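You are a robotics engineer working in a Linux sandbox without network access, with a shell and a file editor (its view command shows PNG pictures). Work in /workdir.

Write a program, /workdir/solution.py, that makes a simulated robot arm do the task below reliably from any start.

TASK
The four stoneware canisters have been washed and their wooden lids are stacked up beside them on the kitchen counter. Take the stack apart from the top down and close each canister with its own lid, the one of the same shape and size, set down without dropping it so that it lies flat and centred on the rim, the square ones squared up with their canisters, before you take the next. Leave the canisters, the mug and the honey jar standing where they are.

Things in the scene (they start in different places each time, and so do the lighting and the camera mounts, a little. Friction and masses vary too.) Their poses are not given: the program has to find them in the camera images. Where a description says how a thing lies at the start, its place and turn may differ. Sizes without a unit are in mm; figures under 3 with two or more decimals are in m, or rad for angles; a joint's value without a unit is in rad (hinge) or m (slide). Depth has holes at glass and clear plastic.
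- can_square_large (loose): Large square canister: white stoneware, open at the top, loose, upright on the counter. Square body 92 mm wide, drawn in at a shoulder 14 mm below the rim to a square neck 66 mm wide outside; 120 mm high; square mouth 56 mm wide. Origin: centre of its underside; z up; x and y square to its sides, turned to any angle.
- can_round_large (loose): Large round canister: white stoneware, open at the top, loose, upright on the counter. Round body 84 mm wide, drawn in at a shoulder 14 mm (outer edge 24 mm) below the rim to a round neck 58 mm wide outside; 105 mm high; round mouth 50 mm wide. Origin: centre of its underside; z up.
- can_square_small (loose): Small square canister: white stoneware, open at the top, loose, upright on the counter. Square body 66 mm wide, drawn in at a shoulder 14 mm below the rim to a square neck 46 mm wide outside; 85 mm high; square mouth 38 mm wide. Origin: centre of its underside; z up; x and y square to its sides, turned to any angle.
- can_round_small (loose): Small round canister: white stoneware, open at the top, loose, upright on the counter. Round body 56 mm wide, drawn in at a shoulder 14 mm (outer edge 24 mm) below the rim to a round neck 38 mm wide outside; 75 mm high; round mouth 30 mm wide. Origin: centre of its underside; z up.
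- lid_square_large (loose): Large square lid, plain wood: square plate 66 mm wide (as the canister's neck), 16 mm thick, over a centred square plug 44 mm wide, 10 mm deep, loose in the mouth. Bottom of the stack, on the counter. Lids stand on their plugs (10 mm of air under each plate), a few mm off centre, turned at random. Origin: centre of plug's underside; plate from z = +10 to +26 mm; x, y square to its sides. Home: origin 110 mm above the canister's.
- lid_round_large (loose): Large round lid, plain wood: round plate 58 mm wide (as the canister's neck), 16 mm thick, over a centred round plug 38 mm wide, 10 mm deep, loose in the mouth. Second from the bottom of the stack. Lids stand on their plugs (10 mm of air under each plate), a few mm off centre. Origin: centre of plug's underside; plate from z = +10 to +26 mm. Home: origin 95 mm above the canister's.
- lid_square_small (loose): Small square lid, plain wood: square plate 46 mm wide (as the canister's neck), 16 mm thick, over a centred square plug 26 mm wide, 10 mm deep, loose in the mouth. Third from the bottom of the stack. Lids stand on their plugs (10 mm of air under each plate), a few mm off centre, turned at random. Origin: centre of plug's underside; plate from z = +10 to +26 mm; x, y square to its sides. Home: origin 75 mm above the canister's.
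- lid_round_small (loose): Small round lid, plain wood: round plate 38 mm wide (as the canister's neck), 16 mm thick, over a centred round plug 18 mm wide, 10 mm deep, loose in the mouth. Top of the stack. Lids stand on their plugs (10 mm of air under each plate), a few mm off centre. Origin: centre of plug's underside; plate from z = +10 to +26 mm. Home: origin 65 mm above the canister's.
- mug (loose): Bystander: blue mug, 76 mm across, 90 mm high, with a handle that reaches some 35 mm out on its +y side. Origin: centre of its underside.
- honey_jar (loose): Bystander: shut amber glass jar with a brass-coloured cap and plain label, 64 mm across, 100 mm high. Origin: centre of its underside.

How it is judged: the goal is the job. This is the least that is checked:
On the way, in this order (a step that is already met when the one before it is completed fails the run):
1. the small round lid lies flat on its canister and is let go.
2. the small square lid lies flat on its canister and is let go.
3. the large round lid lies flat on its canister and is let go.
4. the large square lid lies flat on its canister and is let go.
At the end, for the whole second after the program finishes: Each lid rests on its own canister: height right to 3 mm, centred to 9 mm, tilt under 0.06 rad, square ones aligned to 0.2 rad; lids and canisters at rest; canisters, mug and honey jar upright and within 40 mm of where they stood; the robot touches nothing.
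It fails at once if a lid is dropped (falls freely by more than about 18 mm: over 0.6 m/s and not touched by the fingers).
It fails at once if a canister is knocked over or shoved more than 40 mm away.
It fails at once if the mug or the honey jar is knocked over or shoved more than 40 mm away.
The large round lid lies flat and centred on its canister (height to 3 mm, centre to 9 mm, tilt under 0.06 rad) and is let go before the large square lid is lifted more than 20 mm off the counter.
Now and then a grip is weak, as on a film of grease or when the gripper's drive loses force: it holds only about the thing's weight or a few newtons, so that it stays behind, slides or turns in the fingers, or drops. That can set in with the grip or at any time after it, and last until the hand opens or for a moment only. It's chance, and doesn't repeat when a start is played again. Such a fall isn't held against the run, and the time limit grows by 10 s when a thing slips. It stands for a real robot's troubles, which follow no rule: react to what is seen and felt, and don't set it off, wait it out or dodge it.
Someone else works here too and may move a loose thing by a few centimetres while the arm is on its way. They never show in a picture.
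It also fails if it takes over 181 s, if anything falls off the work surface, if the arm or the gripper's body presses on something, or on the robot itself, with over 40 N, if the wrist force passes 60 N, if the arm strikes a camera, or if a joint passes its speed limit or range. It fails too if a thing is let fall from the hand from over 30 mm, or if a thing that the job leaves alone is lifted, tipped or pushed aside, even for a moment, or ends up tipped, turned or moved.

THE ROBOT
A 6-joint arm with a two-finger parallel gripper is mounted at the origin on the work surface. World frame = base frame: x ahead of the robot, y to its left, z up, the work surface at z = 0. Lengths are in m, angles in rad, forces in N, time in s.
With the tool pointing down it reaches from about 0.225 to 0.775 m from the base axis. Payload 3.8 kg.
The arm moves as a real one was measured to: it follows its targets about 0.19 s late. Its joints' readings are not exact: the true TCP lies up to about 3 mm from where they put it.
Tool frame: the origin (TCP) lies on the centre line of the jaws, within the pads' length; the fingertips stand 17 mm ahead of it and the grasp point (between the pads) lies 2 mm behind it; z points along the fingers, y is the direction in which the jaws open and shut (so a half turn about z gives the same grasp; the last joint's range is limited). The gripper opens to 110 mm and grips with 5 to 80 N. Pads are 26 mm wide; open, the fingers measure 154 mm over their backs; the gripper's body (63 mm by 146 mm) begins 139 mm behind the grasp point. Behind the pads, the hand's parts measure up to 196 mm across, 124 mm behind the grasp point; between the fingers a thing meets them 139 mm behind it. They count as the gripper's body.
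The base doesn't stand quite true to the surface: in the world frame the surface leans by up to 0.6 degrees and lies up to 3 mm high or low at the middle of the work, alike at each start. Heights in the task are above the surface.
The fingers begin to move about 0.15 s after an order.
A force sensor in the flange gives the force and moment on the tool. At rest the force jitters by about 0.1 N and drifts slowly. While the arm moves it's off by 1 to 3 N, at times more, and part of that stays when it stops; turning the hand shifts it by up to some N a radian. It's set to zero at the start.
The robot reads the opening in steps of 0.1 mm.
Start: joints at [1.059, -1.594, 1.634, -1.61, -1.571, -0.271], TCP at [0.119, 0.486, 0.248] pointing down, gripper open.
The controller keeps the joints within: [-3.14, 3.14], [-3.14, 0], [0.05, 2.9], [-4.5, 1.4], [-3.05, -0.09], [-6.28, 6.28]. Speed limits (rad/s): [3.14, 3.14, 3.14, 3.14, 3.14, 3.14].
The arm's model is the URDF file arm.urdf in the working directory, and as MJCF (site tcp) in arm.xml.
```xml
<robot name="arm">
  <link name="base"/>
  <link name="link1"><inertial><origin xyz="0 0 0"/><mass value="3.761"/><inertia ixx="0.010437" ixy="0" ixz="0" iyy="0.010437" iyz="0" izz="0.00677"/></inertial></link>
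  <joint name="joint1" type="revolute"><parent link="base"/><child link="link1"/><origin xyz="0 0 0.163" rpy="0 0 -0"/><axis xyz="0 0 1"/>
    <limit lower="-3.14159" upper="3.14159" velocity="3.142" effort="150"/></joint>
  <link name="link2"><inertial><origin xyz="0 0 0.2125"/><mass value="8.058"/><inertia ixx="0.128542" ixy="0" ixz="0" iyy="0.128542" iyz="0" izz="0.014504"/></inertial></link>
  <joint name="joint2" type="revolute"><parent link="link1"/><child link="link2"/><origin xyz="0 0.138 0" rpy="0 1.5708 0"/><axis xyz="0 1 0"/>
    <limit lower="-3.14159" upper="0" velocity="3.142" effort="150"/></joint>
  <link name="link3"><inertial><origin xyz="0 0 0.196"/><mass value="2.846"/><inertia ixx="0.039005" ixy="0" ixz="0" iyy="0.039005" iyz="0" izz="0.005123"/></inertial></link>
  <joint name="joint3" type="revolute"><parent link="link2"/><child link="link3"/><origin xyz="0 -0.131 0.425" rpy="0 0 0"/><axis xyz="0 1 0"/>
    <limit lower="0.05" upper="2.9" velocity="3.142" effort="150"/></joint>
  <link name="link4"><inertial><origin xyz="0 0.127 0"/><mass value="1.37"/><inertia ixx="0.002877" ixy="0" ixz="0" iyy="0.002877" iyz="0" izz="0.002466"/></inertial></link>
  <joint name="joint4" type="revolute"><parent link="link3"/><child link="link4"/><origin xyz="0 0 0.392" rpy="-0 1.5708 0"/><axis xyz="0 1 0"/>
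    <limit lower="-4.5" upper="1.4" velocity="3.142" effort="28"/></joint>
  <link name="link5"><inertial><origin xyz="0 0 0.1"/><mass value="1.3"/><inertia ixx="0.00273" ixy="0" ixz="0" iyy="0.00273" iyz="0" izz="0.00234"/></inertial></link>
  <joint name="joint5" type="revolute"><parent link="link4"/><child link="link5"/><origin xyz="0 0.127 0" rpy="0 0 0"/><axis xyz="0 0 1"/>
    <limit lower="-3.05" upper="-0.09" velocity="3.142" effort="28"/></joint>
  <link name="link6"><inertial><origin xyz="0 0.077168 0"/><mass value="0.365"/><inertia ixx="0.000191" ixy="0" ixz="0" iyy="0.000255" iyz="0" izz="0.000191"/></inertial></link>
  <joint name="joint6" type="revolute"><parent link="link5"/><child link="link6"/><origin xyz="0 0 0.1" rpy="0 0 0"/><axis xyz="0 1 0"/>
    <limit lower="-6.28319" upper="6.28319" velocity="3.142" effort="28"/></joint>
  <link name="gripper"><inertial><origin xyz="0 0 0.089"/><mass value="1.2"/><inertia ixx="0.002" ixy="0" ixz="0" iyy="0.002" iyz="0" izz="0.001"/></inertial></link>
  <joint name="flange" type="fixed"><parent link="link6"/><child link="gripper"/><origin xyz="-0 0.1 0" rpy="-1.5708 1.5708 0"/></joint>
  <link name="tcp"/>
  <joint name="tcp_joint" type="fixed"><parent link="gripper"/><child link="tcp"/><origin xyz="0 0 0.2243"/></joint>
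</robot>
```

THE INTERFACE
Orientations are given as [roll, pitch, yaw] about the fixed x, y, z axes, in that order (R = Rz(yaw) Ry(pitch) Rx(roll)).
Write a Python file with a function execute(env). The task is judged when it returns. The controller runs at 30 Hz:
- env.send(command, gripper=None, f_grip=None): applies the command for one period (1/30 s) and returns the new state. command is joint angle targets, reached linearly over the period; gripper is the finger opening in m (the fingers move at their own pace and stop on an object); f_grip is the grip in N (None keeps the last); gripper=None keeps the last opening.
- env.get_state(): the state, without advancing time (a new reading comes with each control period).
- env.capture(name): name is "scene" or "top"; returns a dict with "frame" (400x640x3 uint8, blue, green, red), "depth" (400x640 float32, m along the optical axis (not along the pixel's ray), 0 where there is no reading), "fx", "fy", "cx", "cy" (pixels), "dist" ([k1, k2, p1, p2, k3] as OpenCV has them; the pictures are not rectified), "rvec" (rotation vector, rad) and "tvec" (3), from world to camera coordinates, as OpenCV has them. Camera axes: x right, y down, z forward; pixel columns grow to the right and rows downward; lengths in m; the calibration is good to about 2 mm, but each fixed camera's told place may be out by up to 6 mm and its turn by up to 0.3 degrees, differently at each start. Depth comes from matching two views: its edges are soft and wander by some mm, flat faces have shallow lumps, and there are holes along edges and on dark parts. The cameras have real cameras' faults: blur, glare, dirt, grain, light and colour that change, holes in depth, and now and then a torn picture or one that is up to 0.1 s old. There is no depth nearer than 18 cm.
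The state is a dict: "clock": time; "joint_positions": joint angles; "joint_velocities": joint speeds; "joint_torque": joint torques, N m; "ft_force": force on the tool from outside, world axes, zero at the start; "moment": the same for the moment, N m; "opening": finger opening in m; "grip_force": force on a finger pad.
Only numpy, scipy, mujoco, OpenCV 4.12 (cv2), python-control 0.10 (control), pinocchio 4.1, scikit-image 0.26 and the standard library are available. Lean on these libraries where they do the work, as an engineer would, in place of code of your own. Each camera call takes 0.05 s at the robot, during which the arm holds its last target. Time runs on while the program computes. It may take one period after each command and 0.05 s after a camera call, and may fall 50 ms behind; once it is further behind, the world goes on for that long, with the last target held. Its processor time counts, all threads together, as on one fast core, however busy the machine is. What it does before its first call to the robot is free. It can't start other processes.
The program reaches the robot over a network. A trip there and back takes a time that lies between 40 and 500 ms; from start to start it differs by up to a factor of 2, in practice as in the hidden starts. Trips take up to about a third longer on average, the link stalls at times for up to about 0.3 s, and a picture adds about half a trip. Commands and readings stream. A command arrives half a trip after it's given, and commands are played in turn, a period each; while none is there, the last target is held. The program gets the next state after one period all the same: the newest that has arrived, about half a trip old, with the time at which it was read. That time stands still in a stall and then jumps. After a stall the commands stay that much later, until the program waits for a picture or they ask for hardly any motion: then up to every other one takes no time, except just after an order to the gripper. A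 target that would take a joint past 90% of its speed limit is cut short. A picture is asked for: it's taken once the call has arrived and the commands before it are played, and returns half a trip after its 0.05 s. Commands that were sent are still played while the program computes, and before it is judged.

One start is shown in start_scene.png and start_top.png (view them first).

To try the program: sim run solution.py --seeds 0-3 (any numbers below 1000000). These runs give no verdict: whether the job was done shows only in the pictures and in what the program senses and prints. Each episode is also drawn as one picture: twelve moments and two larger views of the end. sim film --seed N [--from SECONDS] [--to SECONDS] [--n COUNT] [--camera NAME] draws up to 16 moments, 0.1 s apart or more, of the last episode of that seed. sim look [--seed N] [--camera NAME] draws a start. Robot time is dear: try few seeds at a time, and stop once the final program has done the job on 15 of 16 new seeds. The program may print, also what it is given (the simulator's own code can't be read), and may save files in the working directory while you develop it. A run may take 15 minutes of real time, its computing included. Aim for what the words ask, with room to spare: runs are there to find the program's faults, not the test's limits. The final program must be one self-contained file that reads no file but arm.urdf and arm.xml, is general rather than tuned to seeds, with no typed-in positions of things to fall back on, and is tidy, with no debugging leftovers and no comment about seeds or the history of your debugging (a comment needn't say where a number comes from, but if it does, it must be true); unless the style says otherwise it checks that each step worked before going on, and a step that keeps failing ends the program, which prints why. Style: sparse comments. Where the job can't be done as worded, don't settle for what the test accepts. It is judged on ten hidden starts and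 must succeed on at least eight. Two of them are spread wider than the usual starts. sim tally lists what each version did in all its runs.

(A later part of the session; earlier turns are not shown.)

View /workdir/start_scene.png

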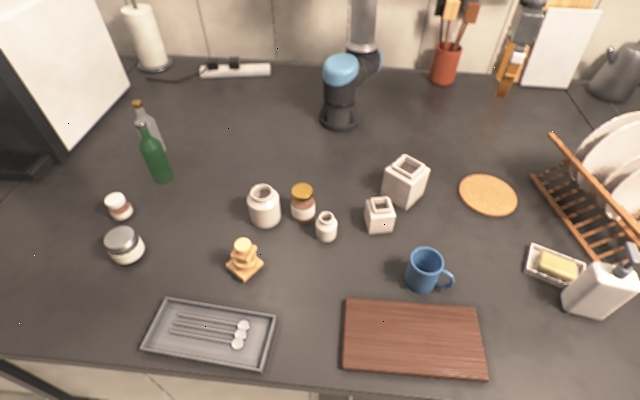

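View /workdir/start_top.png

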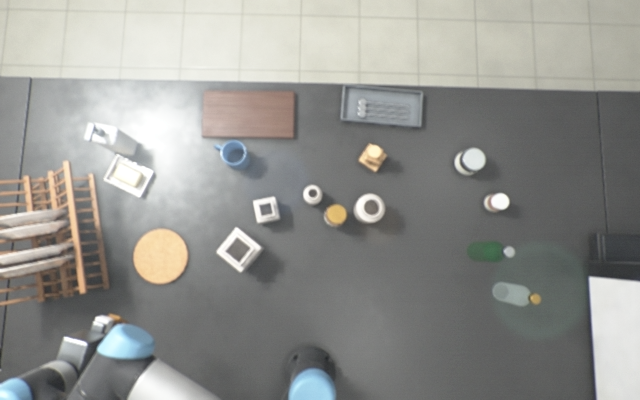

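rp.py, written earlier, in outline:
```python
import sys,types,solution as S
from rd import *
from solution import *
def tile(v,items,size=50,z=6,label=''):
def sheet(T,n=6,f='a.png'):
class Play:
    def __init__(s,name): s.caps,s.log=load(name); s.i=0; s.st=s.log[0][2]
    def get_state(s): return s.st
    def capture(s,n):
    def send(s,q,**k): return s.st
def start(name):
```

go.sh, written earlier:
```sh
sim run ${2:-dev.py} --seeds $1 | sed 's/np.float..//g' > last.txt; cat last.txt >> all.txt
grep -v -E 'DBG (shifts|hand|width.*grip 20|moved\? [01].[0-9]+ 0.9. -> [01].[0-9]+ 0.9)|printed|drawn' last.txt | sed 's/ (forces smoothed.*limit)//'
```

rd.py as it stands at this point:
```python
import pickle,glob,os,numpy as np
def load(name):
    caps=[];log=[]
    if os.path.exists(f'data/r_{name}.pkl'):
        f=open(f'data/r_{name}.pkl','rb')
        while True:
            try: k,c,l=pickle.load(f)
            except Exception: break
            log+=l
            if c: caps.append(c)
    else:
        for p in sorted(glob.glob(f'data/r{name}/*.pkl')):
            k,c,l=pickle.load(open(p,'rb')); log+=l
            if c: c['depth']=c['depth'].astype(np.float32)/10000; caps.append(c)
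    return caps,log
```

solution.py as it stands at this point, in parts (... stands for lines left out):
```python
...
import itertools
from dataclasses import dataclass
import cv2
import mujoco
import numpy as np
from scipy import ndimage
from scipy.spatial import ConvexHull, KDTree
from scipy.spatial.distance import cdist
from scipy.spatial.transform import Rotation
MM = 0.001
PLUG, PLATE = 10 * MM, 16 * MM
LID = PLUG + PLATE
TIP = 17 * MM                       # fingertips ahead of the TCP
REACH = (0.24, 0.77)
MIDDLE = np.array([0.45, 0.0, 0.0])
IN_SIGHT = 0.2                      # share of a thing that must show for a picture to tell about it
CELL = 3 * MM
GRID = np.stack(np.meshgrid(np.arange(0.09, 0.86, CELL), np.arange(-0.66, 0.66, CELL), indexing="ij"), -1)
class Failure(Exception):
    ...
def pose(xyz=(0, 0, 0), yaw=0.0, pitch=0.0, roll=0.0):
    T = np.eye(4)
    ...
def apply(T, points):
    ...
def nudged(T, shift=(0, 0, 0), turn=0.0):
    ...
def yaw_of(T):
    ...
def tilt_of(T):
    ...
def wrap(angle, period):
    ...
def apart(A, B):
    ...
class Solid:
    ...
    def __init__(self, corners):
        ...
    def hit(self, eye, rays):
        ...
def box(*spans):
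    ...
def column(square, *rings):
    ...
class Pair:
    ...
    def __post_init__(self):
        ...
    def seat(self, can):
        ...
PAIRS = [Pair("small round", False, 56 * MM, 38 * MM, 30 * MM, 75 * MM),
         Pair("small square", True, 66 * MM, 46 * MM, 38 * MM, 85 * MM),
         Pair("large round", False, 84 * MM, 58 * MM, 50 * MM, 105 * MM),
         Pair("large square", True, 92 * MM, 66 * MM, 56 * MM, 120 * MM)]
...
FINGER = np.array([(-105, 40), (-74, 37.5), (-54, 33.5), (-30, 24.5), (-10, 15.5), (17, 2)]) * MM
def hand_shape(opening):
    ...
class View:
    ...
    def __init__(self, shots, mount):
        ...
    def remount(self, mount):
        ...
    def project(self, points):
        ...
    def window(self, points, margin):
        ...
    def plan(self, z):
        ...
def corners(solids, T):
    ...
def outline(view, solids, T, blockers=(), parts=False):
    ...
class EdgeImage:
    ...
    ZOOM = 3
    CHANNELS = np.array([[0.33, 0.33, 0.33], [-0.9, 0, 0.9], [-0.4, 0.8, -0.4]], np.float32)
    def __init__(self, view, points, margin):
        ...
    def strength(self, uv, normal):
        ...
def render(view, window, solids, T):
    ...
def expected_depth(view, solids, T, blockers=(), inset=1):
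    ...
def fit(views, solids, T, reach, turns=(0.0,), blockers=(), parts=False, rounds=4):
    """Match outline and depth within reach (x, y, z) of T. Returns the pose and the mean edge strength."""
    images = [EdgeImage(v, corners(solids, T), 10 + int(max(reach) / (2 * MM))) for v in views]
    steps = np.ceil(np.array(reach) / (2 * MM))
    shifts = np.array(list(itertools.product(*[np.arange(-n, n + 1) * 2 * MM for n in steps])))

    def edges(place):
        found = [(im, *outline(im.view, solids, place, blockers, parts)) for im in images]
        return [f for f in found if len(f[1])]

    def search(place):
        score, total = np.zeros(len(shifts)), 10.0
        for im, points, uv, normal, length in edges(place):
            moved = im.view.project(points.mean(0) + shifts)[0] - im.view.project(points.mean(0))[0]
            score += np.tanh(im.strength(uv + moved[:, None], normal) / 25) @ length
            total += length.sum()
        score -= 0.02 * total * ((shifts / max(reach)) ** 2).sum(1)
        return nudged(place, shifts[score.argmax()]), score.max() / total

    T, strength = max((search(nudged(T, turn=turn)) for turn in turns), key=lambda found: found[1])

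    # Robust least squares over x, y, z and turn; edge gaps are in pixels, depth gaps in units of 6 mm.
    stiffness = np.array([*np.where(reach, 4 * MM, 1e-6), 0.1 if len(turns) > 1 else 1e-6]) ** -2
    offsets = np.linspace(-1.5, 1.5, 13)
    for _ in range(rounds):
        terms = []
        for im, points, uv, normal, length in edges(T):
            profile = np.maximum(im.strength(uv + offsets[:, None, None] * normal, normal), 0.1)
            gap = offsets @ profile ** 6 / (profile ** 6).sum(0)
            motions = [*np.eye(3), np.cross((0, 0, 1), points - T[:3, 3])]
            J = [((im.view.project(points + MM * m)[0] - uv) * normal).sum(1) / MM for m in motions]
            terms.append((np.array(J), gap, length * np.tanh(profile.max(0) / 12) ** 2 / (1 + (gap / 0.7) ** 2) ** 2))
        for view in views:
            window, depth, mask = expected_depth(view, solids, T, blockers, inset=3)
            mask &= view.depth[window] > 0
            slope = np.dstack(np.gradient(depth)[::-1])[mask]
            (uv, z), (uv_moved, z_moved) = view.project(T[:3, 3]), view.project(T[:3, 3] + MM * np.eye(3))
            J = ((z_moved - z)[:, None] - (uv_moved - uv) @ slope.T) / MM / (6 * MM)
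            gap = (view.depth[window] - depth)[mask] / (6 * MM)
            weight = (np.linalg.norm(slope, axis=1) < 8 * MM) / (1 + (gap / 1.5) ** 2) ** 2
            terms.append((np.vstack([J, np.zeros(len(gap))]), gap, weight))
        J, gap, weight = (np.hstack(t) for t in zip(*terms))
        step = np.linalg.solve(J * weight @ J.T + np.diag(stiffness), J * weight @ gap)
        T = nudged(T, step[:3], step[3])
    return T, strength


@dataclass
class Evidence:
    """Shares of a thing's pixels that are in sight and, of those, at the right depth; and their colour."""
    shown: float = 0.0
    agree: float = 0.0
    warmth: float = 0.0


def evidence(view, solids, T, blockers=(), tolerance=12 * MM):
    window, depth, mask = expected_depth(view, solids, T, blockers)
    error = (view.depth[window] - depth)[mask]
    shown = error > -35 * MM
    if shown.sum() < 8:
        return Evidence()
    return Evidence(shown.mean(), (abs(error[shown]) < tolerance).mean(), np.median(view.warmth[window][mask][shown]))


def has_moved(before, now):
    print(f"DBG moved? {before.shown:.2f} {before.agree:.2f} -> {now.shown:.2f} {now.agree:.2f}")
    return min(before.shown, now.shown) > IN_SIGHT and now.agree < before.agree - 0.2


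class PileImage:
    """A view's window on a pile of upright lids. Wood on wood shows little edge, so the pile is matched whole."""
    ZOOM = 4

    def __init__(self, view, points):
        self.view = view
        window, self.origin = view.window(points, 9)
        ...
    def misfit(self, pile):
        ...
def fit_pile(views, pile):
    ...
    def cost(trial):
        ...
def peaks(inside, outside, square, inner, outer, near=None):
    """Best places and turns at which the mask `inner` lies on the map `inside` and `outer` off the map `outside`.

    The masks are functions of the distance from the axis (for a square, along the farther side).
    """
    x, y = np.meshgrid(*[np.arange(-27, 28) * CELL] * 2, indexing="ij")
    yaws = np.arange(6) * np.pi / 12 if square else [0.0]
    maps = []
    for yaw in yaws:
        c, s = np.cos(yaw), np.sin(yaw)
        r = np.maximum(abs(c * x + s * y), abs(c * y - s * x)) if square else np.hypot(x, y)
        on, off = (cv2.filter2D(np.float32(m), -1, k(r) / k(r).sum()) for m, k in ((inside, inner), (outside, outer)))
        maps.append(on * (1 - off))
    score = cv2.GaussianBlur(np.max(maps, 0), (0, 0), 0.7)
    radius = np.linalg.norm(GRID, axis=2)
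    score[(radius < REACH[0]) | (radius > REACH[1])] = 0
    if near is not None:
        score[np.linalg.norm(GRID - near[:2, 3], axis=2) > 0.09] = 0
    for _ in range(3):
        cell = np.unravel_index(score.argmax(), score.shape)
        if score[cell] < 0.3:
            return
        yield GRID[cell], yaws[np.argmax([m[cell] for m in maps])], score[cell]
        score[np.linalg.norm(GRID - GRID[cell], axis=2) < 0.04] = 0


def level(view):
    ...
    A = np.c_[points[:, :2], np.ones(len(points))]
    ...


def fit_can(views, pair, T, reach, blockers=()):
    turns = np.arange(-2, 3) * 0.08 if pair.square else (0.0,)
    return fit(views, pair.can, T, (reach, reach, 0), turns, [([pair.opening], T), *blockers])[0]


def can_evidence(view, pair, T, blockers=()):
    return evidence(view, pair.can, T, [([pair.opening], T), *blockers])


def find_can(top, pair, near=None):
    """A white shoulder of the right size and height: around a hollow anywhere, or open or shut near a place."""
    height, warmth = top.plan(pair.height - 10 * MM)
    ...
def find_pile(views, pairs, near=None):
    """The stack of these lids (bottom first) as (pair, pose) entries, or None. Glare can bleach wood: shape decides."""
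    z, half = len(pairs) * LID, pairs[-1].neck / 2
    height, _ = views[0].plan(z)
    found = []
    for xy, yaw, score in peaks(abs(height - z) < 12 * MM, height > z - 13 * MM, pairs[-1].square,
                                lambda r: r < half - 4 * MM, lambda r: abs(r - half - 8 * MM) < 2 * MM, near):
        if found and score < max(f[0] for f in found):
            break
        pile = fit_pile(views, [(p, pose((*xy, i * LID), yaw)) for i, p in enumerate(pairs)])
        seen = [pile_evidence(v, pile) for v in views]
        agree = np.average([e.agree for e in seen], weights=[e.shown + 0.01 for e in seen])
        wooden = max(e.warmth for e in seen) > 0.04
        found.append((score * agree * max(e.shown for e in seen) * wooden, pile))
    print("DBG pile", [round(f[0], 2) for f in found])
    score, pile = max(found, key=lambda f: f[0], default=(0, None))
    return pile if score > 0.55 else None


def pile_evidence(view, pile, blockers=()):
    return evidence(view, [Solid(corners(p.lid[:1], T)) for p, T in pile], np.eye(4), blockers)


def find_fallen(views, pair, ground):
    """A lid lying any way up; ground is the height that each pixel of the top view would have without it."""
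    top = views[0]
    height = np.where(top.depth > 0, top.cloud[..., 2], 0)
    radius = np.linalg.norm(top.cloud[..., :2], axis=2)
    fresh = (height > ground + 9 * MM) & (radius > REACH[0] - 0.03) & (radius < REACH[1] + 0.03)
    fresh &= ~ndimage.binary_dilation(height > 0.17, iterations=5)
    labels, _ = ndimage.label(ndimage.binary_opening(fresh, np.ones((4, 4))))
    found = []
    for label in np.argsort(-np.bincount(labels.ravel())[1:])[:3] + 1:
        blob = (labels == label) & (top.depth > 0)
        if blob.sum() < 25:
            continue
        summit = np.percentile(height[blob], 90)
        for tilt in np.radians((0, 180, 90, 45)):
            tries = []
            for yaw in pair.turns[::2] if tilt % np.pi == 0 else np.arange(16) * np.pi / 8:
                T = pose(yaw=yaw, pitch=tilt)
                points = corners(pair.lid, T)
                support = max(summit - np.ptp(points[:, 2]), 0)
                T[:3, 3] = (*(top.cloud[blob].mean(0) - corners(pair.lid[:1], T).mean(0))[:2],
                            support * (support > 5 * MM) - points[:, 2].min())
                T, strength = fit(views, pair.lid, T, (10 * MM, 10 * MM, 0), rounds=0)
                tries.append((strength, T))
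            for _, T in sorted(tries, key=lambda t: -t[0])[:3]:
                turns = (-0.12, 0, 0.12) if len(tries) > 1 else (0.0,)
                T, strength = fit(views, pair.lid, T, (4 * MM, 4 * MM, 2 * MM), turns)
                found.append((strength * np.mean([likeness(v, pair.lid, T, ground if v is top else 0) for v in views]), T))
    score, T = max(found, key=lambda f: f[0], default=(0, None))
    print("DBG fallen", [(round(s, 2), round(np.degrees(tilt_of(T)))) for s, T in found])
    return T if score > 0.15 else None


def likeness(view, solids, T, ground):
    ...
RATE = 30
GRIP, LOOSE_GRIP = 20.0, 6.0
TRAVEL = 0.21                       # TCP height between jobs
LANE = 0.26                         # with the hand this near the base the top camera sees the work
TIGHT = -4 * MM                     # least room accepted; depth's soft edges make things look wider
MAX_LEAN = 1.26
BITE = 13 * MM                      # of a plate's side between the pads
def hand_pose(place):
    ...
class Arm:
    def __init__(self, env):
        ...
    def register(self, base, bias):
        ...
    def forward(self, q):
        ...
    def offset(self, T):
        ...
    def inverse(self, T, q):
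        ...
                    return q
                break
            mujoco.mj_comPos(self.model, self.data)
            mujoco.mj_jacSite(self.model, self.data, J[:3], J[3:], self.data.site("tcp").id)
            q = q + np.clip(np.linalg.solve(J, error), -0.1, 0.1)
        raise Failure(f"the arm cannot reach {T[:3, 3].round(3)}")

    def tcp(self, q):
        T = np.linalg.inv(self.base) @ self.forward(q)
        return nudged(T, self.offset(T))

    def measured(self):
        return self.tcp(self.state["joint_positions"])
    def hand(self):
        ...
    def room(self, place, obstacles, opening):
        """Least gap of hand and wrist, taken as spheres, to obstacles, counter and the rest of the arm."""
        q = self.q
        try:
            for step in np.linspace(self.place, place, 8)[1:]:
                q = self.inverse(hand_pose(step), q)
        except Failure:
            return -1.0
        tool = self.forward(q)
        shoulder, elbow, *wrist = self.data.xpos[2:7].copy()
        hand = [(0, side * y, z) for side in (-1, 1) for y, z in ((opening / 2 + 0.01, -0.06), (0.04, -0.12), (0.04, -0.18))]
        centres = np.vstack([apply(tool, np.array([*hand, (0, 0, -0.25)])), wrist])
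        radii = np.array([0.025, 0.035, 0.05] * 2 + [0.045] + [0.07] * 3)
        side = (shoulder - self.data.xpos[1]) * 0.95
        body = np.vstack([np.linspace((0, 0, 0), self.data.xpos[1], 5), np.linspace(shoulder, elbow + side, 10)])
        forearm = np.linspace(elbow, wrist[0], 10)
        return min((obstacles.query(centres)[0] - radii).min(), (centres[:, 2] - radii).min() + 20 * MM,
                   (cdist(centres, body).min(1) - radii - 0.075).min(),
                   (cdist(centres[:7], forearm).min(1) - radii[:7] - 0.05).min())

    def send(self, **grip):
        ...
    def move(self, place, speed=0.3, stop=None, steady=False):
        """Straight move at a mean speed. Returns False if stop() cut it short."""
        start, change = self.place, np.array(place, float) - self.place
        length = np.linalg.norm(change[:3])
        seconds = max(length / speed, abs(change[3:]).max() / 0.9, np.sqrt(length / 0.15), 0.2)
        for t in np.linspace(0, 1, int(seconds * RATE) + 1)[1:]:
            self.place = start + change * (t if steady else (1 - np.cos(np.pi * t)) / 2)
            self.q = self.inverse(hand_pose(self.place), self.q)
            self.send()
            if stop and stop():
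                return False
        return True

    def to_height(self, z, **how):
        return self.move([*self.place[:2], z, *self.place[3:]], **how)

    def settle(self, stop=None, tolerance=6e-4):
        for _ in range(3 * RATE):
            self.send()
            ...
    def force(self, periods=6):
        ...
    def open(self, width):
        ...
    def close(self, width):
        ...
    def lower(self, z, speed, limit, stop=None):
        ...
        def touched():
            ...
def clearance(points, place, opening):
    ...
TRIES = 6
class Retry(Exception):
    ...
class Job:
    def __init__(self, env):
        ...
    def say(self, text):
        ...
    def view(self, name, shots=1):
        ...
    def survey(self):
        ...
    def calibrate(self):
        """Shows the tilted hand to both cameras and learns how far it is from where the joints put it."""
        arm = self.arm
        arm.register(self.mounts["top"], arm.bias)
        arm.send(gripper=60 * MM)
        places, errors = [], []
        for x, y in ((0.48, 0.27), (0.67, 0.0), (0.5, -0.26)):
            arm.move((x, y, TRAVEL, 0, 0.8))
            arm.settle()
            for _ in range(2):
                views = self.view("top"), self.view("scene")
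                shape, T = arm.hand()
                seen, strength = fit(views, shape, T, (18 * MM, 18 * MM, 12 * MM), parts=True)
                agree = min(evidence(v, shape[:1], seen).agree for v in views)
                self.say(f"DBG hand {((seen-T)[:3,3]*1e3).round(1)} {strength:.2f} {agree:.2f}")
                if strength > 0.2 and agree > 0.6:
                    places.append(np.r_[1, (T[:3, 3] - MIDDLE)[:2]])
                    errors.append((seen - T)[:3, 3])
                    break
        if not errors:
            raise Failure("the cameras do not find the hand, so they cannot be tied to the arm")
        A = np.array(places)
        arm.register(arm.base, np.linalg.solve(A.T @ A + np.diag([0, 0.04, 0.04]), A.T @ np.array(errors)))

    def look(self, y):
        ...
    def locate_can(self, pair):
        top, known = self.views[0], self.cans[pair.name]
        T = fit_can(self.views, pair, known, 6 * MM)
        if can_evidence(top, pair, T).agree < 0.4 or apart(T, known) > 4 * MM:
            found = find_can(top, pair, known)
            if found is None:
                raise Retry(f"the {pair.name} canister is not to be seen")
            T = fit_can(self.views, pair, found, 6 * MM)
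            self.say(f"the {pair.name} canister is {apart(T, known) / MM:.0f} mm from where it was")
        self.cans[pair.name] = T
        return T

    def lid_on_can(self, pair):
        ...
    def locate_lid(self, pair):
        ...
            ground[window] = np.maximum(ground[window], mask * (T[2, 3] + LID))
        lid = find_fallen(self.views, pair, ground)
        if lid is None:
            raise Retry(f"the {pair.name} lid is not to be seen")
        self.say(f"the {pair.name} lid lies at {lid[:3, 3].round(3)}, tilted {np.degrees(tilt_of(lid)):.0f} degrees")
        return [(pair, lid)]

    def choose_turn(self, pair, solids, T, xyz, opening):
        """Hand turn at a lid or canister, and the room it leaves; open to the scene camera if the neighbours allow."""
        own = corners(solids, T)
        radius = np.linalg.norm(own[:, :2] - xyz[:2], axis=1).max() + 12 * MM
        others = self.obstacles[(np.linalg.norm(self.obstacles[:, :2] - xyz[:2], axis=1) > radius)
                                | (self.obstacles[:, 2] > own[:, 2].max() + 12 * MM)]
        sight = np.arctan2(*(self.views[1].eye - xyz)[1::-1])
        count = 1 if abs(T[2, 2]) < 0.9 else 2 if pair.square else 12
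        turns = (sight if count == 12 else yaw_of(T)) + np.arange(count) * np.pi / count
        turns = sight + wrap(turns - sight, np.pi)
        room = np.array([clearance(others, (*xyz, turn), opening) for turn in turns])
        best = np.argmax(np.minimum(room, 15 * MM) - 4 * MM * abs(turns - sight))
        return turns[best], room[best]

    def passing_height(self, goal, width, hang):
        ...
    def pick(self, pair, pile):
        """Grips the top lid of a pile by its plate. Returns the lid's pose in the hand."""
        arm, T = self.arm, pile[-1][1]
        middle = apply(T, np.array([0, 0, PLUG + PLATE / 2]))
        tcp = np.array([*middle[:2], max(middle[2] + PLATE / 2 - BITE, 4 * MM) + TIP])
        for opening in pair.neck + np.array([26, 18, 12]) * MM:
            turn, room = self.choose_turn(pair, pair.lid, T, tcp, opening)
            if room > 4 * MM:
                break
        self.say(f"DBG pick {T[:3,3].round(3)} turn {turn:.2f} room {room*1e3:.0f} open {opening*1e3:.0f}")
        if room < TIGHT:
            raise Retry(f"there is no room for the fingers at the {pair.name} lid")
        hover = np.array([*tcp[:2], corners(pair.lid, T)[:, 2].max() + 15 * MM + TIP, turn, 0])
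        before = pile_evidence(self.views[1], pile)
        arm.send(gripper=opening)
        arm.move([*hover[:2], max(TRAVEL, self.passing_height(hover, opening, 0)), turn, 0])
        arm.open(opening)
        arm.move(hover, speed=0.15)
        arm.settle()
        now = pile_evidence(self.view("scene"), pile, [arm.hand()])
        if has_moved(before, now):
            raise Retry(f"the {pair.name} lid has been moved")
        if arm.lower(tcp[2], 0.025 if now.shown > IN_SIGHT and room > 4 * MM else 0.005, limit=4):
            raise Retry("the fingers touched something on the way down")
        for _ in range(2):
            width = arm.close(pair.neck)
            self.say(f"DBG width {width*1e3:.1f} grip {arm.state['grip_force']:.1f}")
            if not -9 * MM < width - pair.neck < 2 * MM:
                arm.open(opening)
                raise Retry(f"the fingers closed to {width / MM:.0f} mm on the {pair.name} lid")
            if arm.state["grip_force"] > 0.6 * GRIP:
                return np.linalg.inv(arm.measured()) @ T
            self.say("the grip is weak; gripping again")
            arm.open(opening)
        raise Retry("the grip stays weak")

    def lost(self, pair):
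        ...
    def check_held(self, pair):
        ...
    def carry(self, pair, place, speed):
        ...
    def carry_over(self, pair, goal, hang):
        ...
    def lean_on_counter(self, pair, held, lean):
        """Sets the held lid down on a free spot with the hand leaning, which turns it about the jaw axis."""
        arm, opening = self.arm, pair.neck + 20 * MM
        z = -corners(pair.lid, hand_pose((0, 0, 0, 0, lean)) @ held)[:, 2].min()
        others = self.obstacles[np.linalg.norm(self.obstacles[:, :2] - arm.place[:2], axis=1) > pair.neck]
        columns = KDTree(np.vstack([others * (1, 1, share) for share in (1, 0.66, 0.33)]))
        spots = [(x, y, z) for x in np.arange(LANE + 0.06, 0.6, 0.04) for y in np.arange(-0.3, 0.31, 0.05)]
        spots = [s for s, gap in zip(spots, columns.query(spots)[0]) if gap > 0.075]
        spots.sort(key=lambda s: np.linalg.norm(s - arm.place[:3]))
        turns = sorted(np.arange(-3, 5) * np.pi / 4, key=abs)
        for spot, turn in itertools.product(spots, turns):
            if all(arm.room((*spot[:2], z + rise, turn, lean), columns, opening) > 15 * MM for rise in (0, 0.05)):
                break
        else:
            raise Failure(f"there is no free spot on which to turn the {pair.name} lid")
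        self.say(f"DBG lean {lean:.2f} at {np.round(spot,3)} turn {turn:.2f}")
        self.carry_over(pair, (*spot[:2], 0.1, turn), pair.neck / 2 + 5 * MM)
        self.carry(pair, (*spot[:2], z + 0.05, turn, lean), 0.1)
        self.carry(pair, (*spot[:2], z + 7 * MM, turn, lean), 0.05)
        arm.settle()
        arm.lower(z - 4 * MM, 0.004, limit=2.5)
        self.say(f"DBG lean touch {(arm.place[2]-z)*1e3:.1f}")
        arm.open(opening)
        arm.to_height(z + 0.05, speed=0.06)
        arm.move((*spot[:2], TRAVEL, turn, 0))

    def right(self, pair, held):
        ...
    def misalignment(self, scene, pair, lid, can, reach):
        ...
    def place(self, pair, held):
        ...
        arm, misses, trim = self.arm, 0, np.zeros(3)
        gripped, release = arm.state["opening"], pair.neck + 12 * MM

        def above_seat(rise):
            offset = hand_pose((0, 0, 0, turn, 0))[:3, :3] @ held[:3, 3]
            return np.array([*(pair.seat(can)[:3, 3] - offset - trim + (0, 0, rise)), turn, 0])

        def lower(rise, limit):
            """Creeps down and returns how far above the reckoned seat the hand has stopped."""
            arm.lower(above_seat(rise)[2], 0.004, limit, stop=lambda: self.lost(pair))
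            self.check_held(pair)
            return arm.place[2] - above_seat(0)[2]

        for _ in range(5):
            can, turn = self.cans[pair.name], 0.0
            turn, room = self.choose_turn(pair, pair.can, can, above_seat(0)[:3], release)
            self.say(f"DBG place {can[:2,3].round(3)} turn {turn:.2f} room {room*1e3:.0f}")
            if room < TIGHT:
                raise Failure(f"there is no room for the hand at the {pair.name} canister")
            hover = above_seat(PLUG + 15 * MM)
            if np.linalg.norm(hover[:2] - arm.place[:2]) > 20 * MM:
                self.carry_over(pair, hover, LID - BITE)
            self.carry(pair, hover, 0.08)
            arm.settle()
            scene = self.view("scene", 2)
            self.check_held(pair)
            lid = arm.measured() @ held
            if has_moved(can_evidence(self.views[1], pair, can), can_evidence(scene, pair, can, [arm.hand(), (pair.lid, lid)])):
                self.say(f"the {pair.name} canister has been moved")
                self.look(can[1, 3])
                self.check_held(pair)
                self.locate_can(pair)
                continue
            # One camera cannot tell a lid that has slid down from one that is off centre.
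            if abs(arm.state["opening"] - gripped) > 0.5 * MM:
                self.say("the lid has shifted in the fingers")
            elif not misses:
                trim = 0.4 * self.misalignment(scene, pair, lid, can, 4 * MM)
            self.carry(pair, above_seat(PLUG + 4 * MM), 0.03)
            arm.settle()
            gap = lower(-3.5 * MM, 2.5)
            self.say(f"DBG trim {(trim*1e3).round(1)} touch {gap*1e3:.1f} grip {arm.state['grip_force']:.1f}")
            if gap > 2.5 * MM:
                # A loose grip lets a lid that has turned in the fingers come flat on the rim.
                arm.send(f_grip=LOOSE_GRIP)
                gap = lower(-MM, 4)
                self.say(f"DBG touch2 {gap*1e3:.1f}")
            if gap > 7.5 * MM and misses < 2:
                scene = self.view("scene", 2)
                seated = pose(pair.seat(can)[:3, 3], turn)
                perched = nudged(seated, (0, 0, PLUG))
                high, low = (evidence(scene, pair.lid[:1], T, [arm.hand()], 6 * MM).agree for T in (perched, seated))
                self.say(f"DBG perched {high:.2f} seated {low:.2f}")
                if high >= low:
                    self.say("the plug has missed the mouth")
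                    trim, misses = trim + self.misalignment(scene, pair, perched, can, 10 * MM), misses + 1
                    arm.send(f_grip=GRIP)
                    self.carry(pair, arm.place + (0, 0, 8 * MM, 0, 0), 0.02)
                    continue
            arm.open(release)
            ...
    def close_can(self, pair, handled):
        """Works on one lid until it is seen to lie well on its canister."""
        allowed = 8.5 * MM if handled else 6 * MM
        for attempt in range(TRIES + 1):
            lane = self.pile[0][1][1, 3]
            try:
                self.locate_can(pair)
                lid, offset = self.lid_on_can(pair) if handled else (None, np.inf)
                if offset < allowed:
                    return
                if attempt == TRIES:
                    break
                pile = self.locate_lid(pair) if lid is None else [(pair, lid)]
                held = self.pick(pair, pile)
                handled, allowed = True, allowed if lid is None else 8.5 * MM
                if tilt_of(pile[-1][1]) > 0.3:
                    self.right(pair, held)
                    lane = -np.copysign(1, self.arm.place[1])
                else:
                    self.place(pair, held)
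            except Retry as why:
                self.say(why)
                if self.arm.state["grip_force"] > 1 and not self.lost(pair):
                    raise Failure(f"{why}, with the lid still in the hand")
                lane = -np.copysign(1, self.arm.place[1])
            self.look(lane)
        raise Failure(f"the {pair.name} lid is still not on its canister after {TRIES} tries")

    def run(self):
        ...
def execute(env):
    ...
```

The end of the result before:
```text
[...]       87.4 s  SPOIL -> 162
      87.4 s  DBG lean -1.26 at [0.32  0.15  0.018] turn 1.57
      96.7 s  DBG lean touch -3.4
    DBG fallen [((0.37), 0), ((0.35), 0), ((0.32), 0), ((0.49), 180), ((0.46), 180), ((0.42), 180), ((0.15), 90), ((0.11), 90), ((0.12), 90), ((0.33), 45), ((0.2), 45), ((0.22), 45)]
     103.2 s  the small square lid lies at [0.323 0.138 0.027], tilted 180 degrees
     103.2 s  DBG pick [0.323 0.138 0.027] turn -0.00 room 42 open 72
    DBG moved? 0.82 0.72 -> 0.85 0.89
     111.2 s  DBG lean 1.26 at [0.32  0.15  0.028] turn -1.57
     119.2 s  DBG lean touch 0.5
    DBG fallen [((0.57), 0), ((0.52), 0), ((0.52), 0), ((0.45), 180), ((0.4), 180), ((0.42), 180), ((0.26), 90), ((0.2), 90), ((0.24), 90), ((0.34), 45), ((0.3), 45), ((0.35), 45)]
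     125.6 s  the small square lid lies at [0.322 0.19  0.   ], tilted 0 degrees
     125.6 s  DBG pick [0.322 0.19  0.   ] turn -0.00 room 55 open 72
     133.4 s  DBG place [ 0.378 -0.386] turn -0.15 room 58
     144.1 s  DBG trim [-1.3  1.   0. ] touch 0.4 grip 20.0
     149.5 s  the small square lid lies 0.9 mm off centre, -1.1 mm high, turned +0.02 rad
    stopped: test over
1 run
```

```bash
cd /workdir; python - <<'E'
s=open('solution.py').read()
def rep(a,b,n=1):
    global s
    assert s.count(a)>=1,a
    s=s.replace(a,b)
def between(a,b,new):
    global s
    i=s.index(a); j=s.index(b,i); s=s[:i]+new+s[j:]
between("def has_moved","class PileImage",'''def has_moved(earlier, view, solids, T, blockers):
    """Whether a thing that the earlier view showed at T has left that place."""
    before, now = evidence(earlier, solids, T), evidence(view, solids, T, blockers)
    if before.shown < IN_SIGHT:
        return False
    best, _ = fit([view], solids, T, (40 * MM, 40 * MM, 0), blockers=blockers, rounds=1)
    elsewhere = apart(best, T) > 8 * MM and evidence(view, solids, best, blockers).support > now.support + 0.03
    print(f"DBG moved? {before.support:.2f} -> {now.support:.2f} {apart(best, T)*1e3:.0f}")
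    return elsewhere or now.support < 0.7 * before.support


''')
rep('''    warmth: float = 0.0
''','''    warmth: float = 0.0

    @property
    def support(self):
        return self.shown * self.agree
''')
between("def pile_evidence","def find_fallen",'''def pile_shape(pile):
    """The plates of a pile as one group of solids, and its pose."""
    origin = pile[-1][1][:3, 3]
    return [Solid(corners(p.lid[:1], T) - origin) for p, T in pile], pose(origin)


''')
rep("seen = [pile_evidence(v, pile) for v in views]","seen = [evidence(v, *pile_shape(pile)) for v in views]")
rep("        before = pile_evidence(self.views[1], pile)\n","")
rep('''        now = pile_evidence(self.view("scene"), pile, [arm.hand()])
        if has_moved(before, now):
            raise Retry(f"the {pair.name} lid has been moved")
        if arm.lower(tcp[2], 0.025 if now.shown > IN_SIGHT and room > 4 * MM else 0.005, limit=4):''','''        if has_moved(self.views[1], self.view("scene"), *pile_shape(pile), [arm.hand()]):
            raise Retry(f"the {pair.name} lid has been moved")
        sure = room > 4 * MM and evidence(self.views[1], *pile_shape(pile)).shown >= IN_SIGHT
        if arm.lower(tcp[2], 0.025 if sure else 0.005, limit=4):''')
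rep("if has_moved(can_evidence(self.views[1], pair, can), can_evidence(scene, pair, can, [arm.hand(), (pair.lid, lid)])):","if has_moved(self.views[1], scene, pair.can, can, [arm.hand(), (pair.lid, lid)]):")
rep('''def can_evidence(view, pair, T, blockers=()):
    return evidence(view, pair.can, T, [([pair.opening], T), *blockers])''','''def can_evidence(view, pair, T):
    return evidence(view, pair.can, T, [([pair.opening], T)])''')
rep('''        for _ in range(2):
            width = arm.close''','''        for _ in range(3):
            width = arm.close''')
rep("arm.lower(z - 4 * MM, 0.004, limit=2.5)","arm.lower(z - 7 * MM, 0.004, limit=2.5)")
rep('''                found.append((strength * np.mean([likeness(v, pair.lid, T, ground if v is top else 0) for v in views]), T))''','''                like = np.mean([likeness(v, pair.lid, T, ground if v is top else 0) for v in views])
                found.append((strength * like * (1 if tilt else 1.12), T))''')
rep("return T if score > 0.15 else None","return T if score > 0.18 else None")
between("        for t in np.linspace(0, 1, int(seconds * RATE) + 1)[1:]:","    def to_height",'''        while True:
            t = np.linspace(0, 1, int(seconds * RATE) + 1)[1:]
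            places = start + change * (t if steady else (1 - np.cos(np.pi * t)) / 2)[:, None]
            joints = self.follow(places)
            haste = abs(np.diff(joints, axis=0)).max() * RATE / JOINT_SPEED
            if haste < 1:
                break
            seconds *= 1.05 * haste
        for self.place, self.q in zip(places, joints):
            self.send()
            if stop and stop():
                return False
        return True

''')
rep('''    def tcp(self, q):''','''    def follow(self, places):
        """Joint angles along a path, each solved from the last so that the arm keeps its posture."""
        joints = [self.q]
        for place in places:
            joints.append(self.inverse(hand_pose(place), joints[-1]))
        return joints[1:]

    def tcp(self, q):''')
rep('''        q = self.q
        try:
            for step in np.linspace(self.place, place, 8)[1:]:
                q = self.inverse(hand_pose(step), q)
        except Failure:
            return -1.0
        tool = self.forward(q)''','''        try:
            tool = self.forward(self.follow(np.linspace(self.place, place, 8))[-1])
        except Failure:
            return -1.0''')
rep("RATE = 30\n","RATE = 30\nJOINT_SPEED = 1.7\n")
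rep("allowed = 8.5 * MM if handled else 6 * MM","""time_to_spare = self.arm.state["clock"] + 27 * (len(PAIRS) - PAIRS.index(pair) + 1) < TIME_LIMIT - 10
        allowed = 6 * MM if time_to_spare and not handled else 8.5 * MM""")
rep("TRIES = 6\n","TRIES = 6\nTIME_LIMIT = 181.0\n")
open('solution.py','w').write(s)
E
cat > t13.py <<'E'
from rp import *
import os,time,io,contextlib,collections
R=collections.defaultdict(list)
for n in sorted(os.listdir('data')):
  if n[0]!='r' or n in('r2.1165','r2.1639'): continue
  buf=io.StringIO()
  with contextlib.redirect_stdout(buf):
   e,j=start(n[1:]); k=0
   for g in groups(e):
    if g=='look':
        if k==4: break
        j.look(0); p=PAIRS[k]; pile=j.locate_lid(p); can=j.locate_can(p); k+=1
    else:
        v=j.view('scene',int(g[-1])); h=j.arm.hand()
        sh,T=pile_shape(pile) if g=='hover1' else (p.can,can)
        bl=[h] if g=='hover1' else [h,(p.lid,h[1]@pose((0,0,.03),pitch=np.pi))]
        real=S.evidence; before=real(j.views[1],sh,T)
        S.evidence=lambda vv,*a,**kw: before if vv is None else real(vv,*a,**kw)
        for d in(0,.012,.02,.035,.06):
            for a in (np.arange(4)*np.pi/2+k*.4 if d else [0]):
                R[g,d].append(bool(has_moved(None,v,sh,nudged(T,(d*np.cos(a),d*np.sin(a),0)),bl)))
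        S.evidence=real
for k,v in R.items(): print(k,sum(v),len(v))
E
OMP_NUM_THREADS=1 python t13.py
cat > dev4.py <<'E'
import sys
sys.path.insert(0,'/workdir')
import numpy as np, solution as S, dev
class Mischief(S.Job):
    done=set()
    def once(s,k):
        new=k not in s.done; s.done.add(k); return new
    def pick(s,pair,pile):
        if pair is S.PAIRS[2] and s.once('p'):
            s.say('SPOIL pile'); pile=[(p,S.nudged(T,(.015,.02,0))) for p,T in pile]
        return super().pick(pair,pile)
    def place(s,pair,held):
        i=S.PAIRS.index(pair)
        if s.once(i):
            if i==0: s.say('SPOIL x'); held=S.nudged(held,(.0105,0,0))
            if i==1: s.say('SPOIL can'); s.cans[pair.name]=S.nudged(s.cans[pair.name],(-.02,.025,0),.2)
            if i==3: s.say('SPOIL y'); held=S.nudged(held,(0,.0105,0))
        super().place(pair,held)
def execute(env):
    S.Job=Mischief; dev.execute(env)
E
bash go.sh 13 dev4.py | grep -v 'DBG pile'
```

```text
('hover1', 0) 0 44
('hover1', 0.012) 174 176
('hover1', 0.02) 176 176
('hover1', 0.035) 176 176
('hover1', 0.06) 176 176
('hover2', 0) 0 44
('hover2', 0.012) 173 176
('hover2', 0.02) 176 176
('hover2', 0.035) 176 176
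('hover2', 0.06) 176 176
seed 13: ran (132.48 s, 4.52 s of it while the program computed)
  peaks: {'wrist_N': 16.9, 'joint_speed': 0.45}
    REC 2.1474
      16.7 s  DBG pick [ 0.572 -0.149  0.078] turn 0.35 room 71 open 64
    DBG moved? 0.93 -> 0.94 3
      24.2 s  SPOIL x
      24.2 s  DBG place [ 0.501 -0.264] turn 0.47 room 68
    DBG moved? 0.83 -> 0.84 1
      30.7 s  DBG trim [1.2 2.  0. ] touch 9.7 grip 20.0
      34.1 s  DBG touch2 -1.0
      39.1 s  the small round canister is 4 mm from where it was
      39.1 s  the small round lid lies 3.9 mm off centre, +0.2 mm high, turned +0.00 rad
      39.1 s  DBG pick [ 0.573 -0.149  0.052] turn -0.03 room 56 open 72
    DBG moved? 0.91 -> 0.92 2
      46.2 s  SPOIL can
      46.2 s  DBG place [ 0.403 -0.125] turn 0.47 room 105
    DBG moved? 0.21 -> 0.28 32
      49.7 s  the small square canister has been moved
      53.4 s  the small square canister is 32 mm from where it was
      53.4 s  DBG place [ 0.422 -0.149] turn 0.24 room 73
    DBG moved? 0.74 -> 0.83 1
      63.0 s  DBG trim [-0.9 -1.1 -0. ] touch 0.4 grip 20.0
      67.8 s  the small square lid lies 1.0 mm off centre, +0.8 mm high, turned -0.04 rad
      67.8 s  SPOIL pile
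      67.8 s  DBG pick [ 0.589 -0.131  0.026] turn 0.86 room 15 open 84
    DBG moved? 0.31 -> 0.31 26
      71.7 s  the large round lid has been moved
      76.4 s  DBG pick [ 0.574 -0.151  0.026] turn 0.36 room 54 open 84
    DBG moved? 0.97 -> 0.97 2
      83.7 s  DBG place [0.564 0.01 ] turn 0.09 room 60
    DBG moved? 0.60 -> 0.70 1
      92.7 s  DBG trim [-0.6  0.1 -0. ] touch 0.1 grip 20.0
      98.0 s  the large round lid lies 1.5 mm off centre, -0.1 mm high, turned +0.00 rad
      98.0 s  DBG pick [ 0.575 -0.15   0.   ] turn -0.06 room 40 open 92
    DBG moved? 0.98 -> 0.98 5
     105.0 s  SPOIL y
     105.0 s  DBG place [0.665 0.162] turn 0.39 room 112
    DBG moved? 0.74 -> 0.89 0
     112.9 s  DBG trim [-0.1 -2.   0. ] touch 9.8 grip 20.0
     118.8 s  DBG touch2 -1.0
     124.1 s  the large square lid lies 8.5 mm off centre, +7.3 mm high, turned -0.00 rad
     124.1 s  DBG pick [0.668 0.155 0.117] turn 0.37 room 119 open 92
    DBG moved? 0.84 -> 0.84 2
     130.9 s  DBG place [0.665 0.163] turn 0.37 room -15
    stopped: there is no room for the hand at the large square canister
1 run
```

```bash
cd /workdir; python - <<'E'
s=open('solution.py').read()
def rep(a,b,n=1):
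    global s
    assert s.count(a)>=1,a
    s=s.replace(a,b)
def between(a,b,new):
    global s
    i=s.index(a); j=s.index(b,i); s=s[:i]+new+s[j:]
between("            # One camera cannot tell","            arm.open(release)",'''            # One camera cannot tell a lid that has slid down from one that is off centre.
            if not shifted() and not misses:
                trim = 0.4 * self.misalignment(scene, pair, lid, can, 4 * MM)
            self.carry(pair, above_seat(PLUG + 4 * MM), 0.03)
            arm.settle()
            slid = shifted()
            gap = lower(-3.5 * MM, 2.5)
            self.say(f"DBG trim {(trim*1e3).round(1)} touch {gap*1e3:.1f} grip {arm.state['grip_force']:.1f}")
            if slid:
                self.say("the lid has shifted in the fingers")
            elif gap > PLUG - 3 * MM and misses < 2:
                scene = self.view("scene", 2)
                seated = pose(pair.seat(can)[:3, 3], turn)
                perched = nudged(seated, trim * -1 + (0, 0, PLUG))
                high, low = (evidence(scene, pair.lid[:1], T, [arm.hand()], 6 * MM).agree for T in (perched, seated))
                self.say(f"DBG perched {high:.2f} seated {low:.2f}")
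                if high > low - 0.15:
                    self.say("the plug has missed the mouth")
                    trim, misses = self.misalignment(scene, pair, perched, can, 12 * MM), misses + 1
                    self.carry(pair, arm.place + (0, 0, 8 * MM, 0, 0), 0.02)
                    gripped = arm.state["opening"]
                    continue
            if gap > 2.5 * MM:
                # A loose grip lets a lid that has turned in the fingers come flat on the rim.
                arm.send(f_grip=LOOSE_GRIP)
                lower(MM, 3)
''')
rep("trim * -1 + (0, 0, PLUG)","(0, 0, PLUG) - trim")
rep('''        def lower(rise, limit):''','''        def shifted():
            return abs(arm.state["opening"] - gripped) > 0.5 * MM

        def lower(rise, limit):''')
rep('''        T = fit_can(self.views, pair, known, 6 * MM)
        if can_evidence(top, pair, T).agree < 0.4 or apart(T, known) > 4 * MM:''','''
        def refined(T):
            shut = evidence(top, pair.lid[:1], pair.seat(T)).agree > 0.4
            return fit_can(self.views, pair, T, 6 * MM, [(pair.lid, pair.seat(T))] if shut else [])

        T = refined(known)
        if can_evidence(top, pair, T).agree < 0.4 or apart(T, known) > 4 * MM:''')
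rep("T = fit_can(self.views, pair, found, 6 * MM)","T = refined(found)")
between('''        own = corners(solids, T)
        radius''',"        sight = np.arctan2",'''        others = self.obstacles[~self.part_of(solids, T)]
''')
rep('''    def choose_turn(''','''    def part_of(self, solids, T):
        """Which obstacle points belong to a thing, or lie under it."""
        own = corners(solids, T)
        centre = own[:, :2].mean(0)
        radius = np.linalg.norm(own[:, :2] - centre, axis=1).max() + 12 * MM
        return ((np.linalg.norm(self.obstacles[:, :2] - centre, axis=1) < radius)
                & (self.obstacles[:, 2] < own[:, 2].max() + 12 * MM))

    def choose_turn(''')
rep('''                return np.linalg.inv(arm.measured()) @ T''','''                taken = self.part_of(pair.lid, T)
                self.obstacles[taken, 2] = np.minimum(self.obstacles[taken, 2], corners(pair.lid[:1], T)[:, 2].min())
                return np.linalg.inv(arm.measured()) @ T''')
open('solution.py','w').write(s)
E
cat > t14.py <<'E'
from rp import *
e,j=start('2.1474'); j.say=lambda t:0
for g in groups(e):
    if g=='look': j.look(0); print(e.st['clock'],[j.locate_can(p)[:2,3]*1e3 for p in PAIRS])
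    else: j.view('scene',int(g[-1]))
E
python t14.py | grep -v DBG; bash go.sh 13-14 dev4.py | grep -v 'DBG pile'
```

```text
16.6917 [array([ 500.73, -263.88]), array([ 421.15, -149.83]), array([563.77,  10.33]), array([665.1 , 162.56])]
39.075 [array([ 505.04, -263.38]), array([ 422.86, -149.54]), array([564.07,   9.63]), array([665.6 , 162.49])]
53.3667 [array([ 504.67, -263.17]), array([ 422.51, -149.64]), array([564.25,   9.8 ]), array([664.79, 162.24])]
67.7833 [array([ 504.15, -263.17]), array([ 421.94, -149.06]), array([563.75,   9.93]), array([665.33, 162.04])]
76.4333 [array([ 504.35, -263.29]), array([ 421.73, -148.69]), array([564.39,   9.84]), array([665.53, 162.29])]
97.9833 [array([ 504.28, -263.36]), array([ 422.56, -148.77]), array([564.15,   9.98]), array([664.98, 162.42])]
124.125 [array([ 504.57, -262.48]), array([ 422.42, -148.6 ]), array([564.25,   9.99]), array([665.02, 163.  ])]
seed 13: ran (133.79 s, 5.25 s of it while the program computed)
  peaks: {'wrist_N': 25.62, 'joint_speed': 0.45}
    REC 2.1474
      16.7 s  DBG pick [ 0.572 -0.149  0.078] turn 0.35 room 71 open 64
    DBG moved? 0.92 -> 0.94 3
      24.2 s  SPOIL x
      24.2 s  DBG place [ 0.501 -0.264] turn 0.47 room 69
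    DBG moved? 0.82 -> 0.87 1
      30.2 s  DBG trim [0.6 1.6 0. ] touch 9.8 grip 20.0
      31.0 s  DBG perched 0.58 seated 0.08
      31.0 s  the plug has missed the mouth
      31.5 s  DBG place [ 0.501 -0.264] turn 0.47 room 69
    DBG moved? 0.82 -> 0.84 2
      38.5 s  DBG trim [ 9.5  4.3 -0. ] touch -0.0 grip 20.0
      43.6 s  the small round lid lies 0.4 mm off centre, +0.8 mm high, turned -0.00 rad
      43.6 s  DBG pick [ 0.573 -0.149  0.052] turn -0.06 room 60 open 72
    DBG moved? 0.93 -> 0.93 3
      50.8 s  SPOIL can
      50.8 s  DBG place [ 0.402 -0.124] turn 0.47 room 101
    DBG moved? 0.24 -> 0.23 33
      54.0 s  the small square canister has been moved
      57.7 s  the small square canister is 32 mm from where it was
      57.7 s  DBG place [ 0.422 -0.149] turn 0.26 room 69
    DBG moved? 0.74 -> 0.84 0
      67.5 s  DBG trim [-1.1 -0.2 -0. ] touch 0.5 grip 20.0
      72.5 s  the small square lid lies 2.3 mm off centre, +0.4 mm high, turned -0.03 rad
      72.5 s  SPOIL pile
      72.5 s  DBG pick [ 0.589 -0.131  0.026] turn 0.86 room 15 open 84
    DBG moved? 0.31 -> 0.27 27
      76.4 s  the large round lid has been moved
      81.2 s  DBG pick [ 0.573 -0.151  0.026] turn 0.35 room 56 open 84
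    DBG moved? 0.97 -> 0.95 2
      88.3 s  DBG place [0.564 0.01 ] turn 0.09 room 66
    DBG moved? 0.60 -> 0.73 1
      97.6 s  DBG trim [-0.7 -0.4 -0. ] touch 0.1 grip 20.0
     103.0 s  the large round lid lies 1.4 mm off centre, -0.5 mm high, turned +0.00 rad
     103.0 s  DBG pick [ 0.574 -0.15   0.   ] turn -0.06 room 43 open 92
    DBG moved? 0.97 -> 0.98 4
     110.1 s  SPOIL y
     110.1 s  DBG place [0.665 0.163] turn 0.39 room 112
    DBG moved? 0.75 -> 0.88 1
     118.1 s  DBG trim [ 0.3 -2.  -0. ] touch 9.8 grip 20.0
     119.0 s  DBG perched 0.82 seated 0.08
     119.0 s  the plug has missed the mouth
     119.5 s  DBG place [0.665 0.163] turn 0.39 room 114
    DBG moved? 0.75 -> 0.90 0
     126.5 s  DBG trim [ 2.3 -7.3 -0. ] touch -0.2 grip 20.0
     131.8 s  the large square lid lies 2.4 mm off centre, +0.0 mm high, turned +0.02 rad
     131.8 s  the small round lid lies 0.2 mm off centre, +0.1 mm high, turned -0.00 rad
     131.8 s  the small square lid lies 1.9 mm off centre, +0.7 mm high, turned -0.02 rad
     131.8 s  the large round lid lies 0.8 mm off centre, -1.3 mm high, turned +0.00 rad
     131.8 s  all four canisters are closed
seed 14: ran (153.45 s, 5.61 s of it while the program computed)
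  peaks: {'wrist_N': 22.68, 'joint_speed': 0.5}
    REC 2.1958
      17.0 s  DBG pick [ 0.617 -0.17   0.078] turn 0.42 room 58 open 64
    DBG moved? 0.90 -> 0.92 1
      24.1 s  SPOIL x
      24.1 s  DBG place [ 0.418 -0.087] turn 0.20 room 51
    DBG moved? 0.78 -> 0.85 0
      33.8 s  DBG trim [ 2.  -0.5  0. ] touch -3.5 grip 6.5
      38.8 s  the small round lid lies 7.0 mm off centre, +0.2 mm high, turned +0.00 rad
      38.8 s  DBG pick [ 0.424 -0.085  0.065] turn 0.20 room 45 open 64
    DBG moved? 0.91 -> 0.96 1
      45.3 s  DBG place [ 0.417 -0.087] turn 0.20 room 47
    DBG moved? 0.78 -> 0.83 1
      52.6 s  DBG trim [-0.7 -0.8  0. ] touch 0.0 grip 20.0
      57.6 s  the small round lid lies 2.5 mm off centre, -0.0 mm high, turned +0.00 rad
      57.6 s  DBG pick [ 0.617 -0.172  0.052] turn -0.20 room 47 open 72
    DBG moved? 0.92 -> 0.95 0
      64.7 s  DBG width 43.8 grip 19.8
      64.7 s  SPOIL can
      64.7 s  DBG place [0.511 0.294] turn 0.20 room 81
    DBG moved? 0.13 -> 0.17 34
      70.1 s  the small square canister has been moved
      74.2 s  the small square canister is 32 mm from where it was
      74.2 s  DBG place [0.531 0.268] turn 0.00 room 77
    DBG moved? 0.72 -> 0.83 0
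      84.5 s  DBG trim [ 0.  -1.5 -0. ] touch -0.1 grip 19.8
      90.4 s  the small square lid lies 1.9 mm off centre, -0.8 mm high, turned -0.05 rad
      90.4 s  SPOIL pile
      90.4 s  DBG pick [ 0.634 -0.152  0.026] turn 0.66 room 14 open 84
    DBG moved? 0.27 -> 0.28 26
      94.4 s  the large round lid has been moved
      99.4 s  DBG pick [ 0.619 -0.171  0.026] turn 0.42 room 49 open 84
    DBG moved? 0.94 -> 0.94 1
     107.0 s  DBG place [0.415 0.172] turn -0.16 room 82
    DBG moved? 0.76 -> 0.84 0
     117.1 s  DBG trim [-0.4 -1.4  0. ] touch -0.2 grip 20.0
     122.3 s  the large round lid lies 1.6 mm off centre, -0.7 mm high, turned +0.00 rad
     122.3 s  DBG pick [ 0.619 -0.169  0.   ] turn -0.36 room 20 open 92
    DBG moved? 0.93 -> 0.95 1
     129.6 s  SPOIL y
     129.6 s  DBG place [ 0.41  -0.236] turn 1.11 room 204
    DBG moved? 0.80 -> 0.90 1
     137.7 s  DBG trim [ 2.  -1.6 -0. ] touch 9.7 grip 20.0
     138.6 s  DBG perched 0.78 seated 0.12
     138.6 s  the plug has missed the mouth
     139.1 s  DBG place [ 0.41  -0.236] turn 1.11 room 203
    DBG moved? 0.80 -> 0.87 1
     146.4 s  DBG trim [ 8.7 -3.4 -0. ] touch -0.5 grip 20.0
     151.5 s  the large square lid lies 2.3 mm off centre, -0.5 mm high, turned +0.01 rad
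     151.5 s  the small round lid lies 2.7 mm off centre, -0.6 mm high, turned +0.00 rad
     151.5 s  the small square lid lies 1.2 mm off centre, -0.1 mm high, turned -0.04 rad
     151.5 s  the large round lid lies 0.4 mm off centre, -0.9 mm high, turned +0.00 rad
     151.5 s  all four canisters are closed
2 run
```

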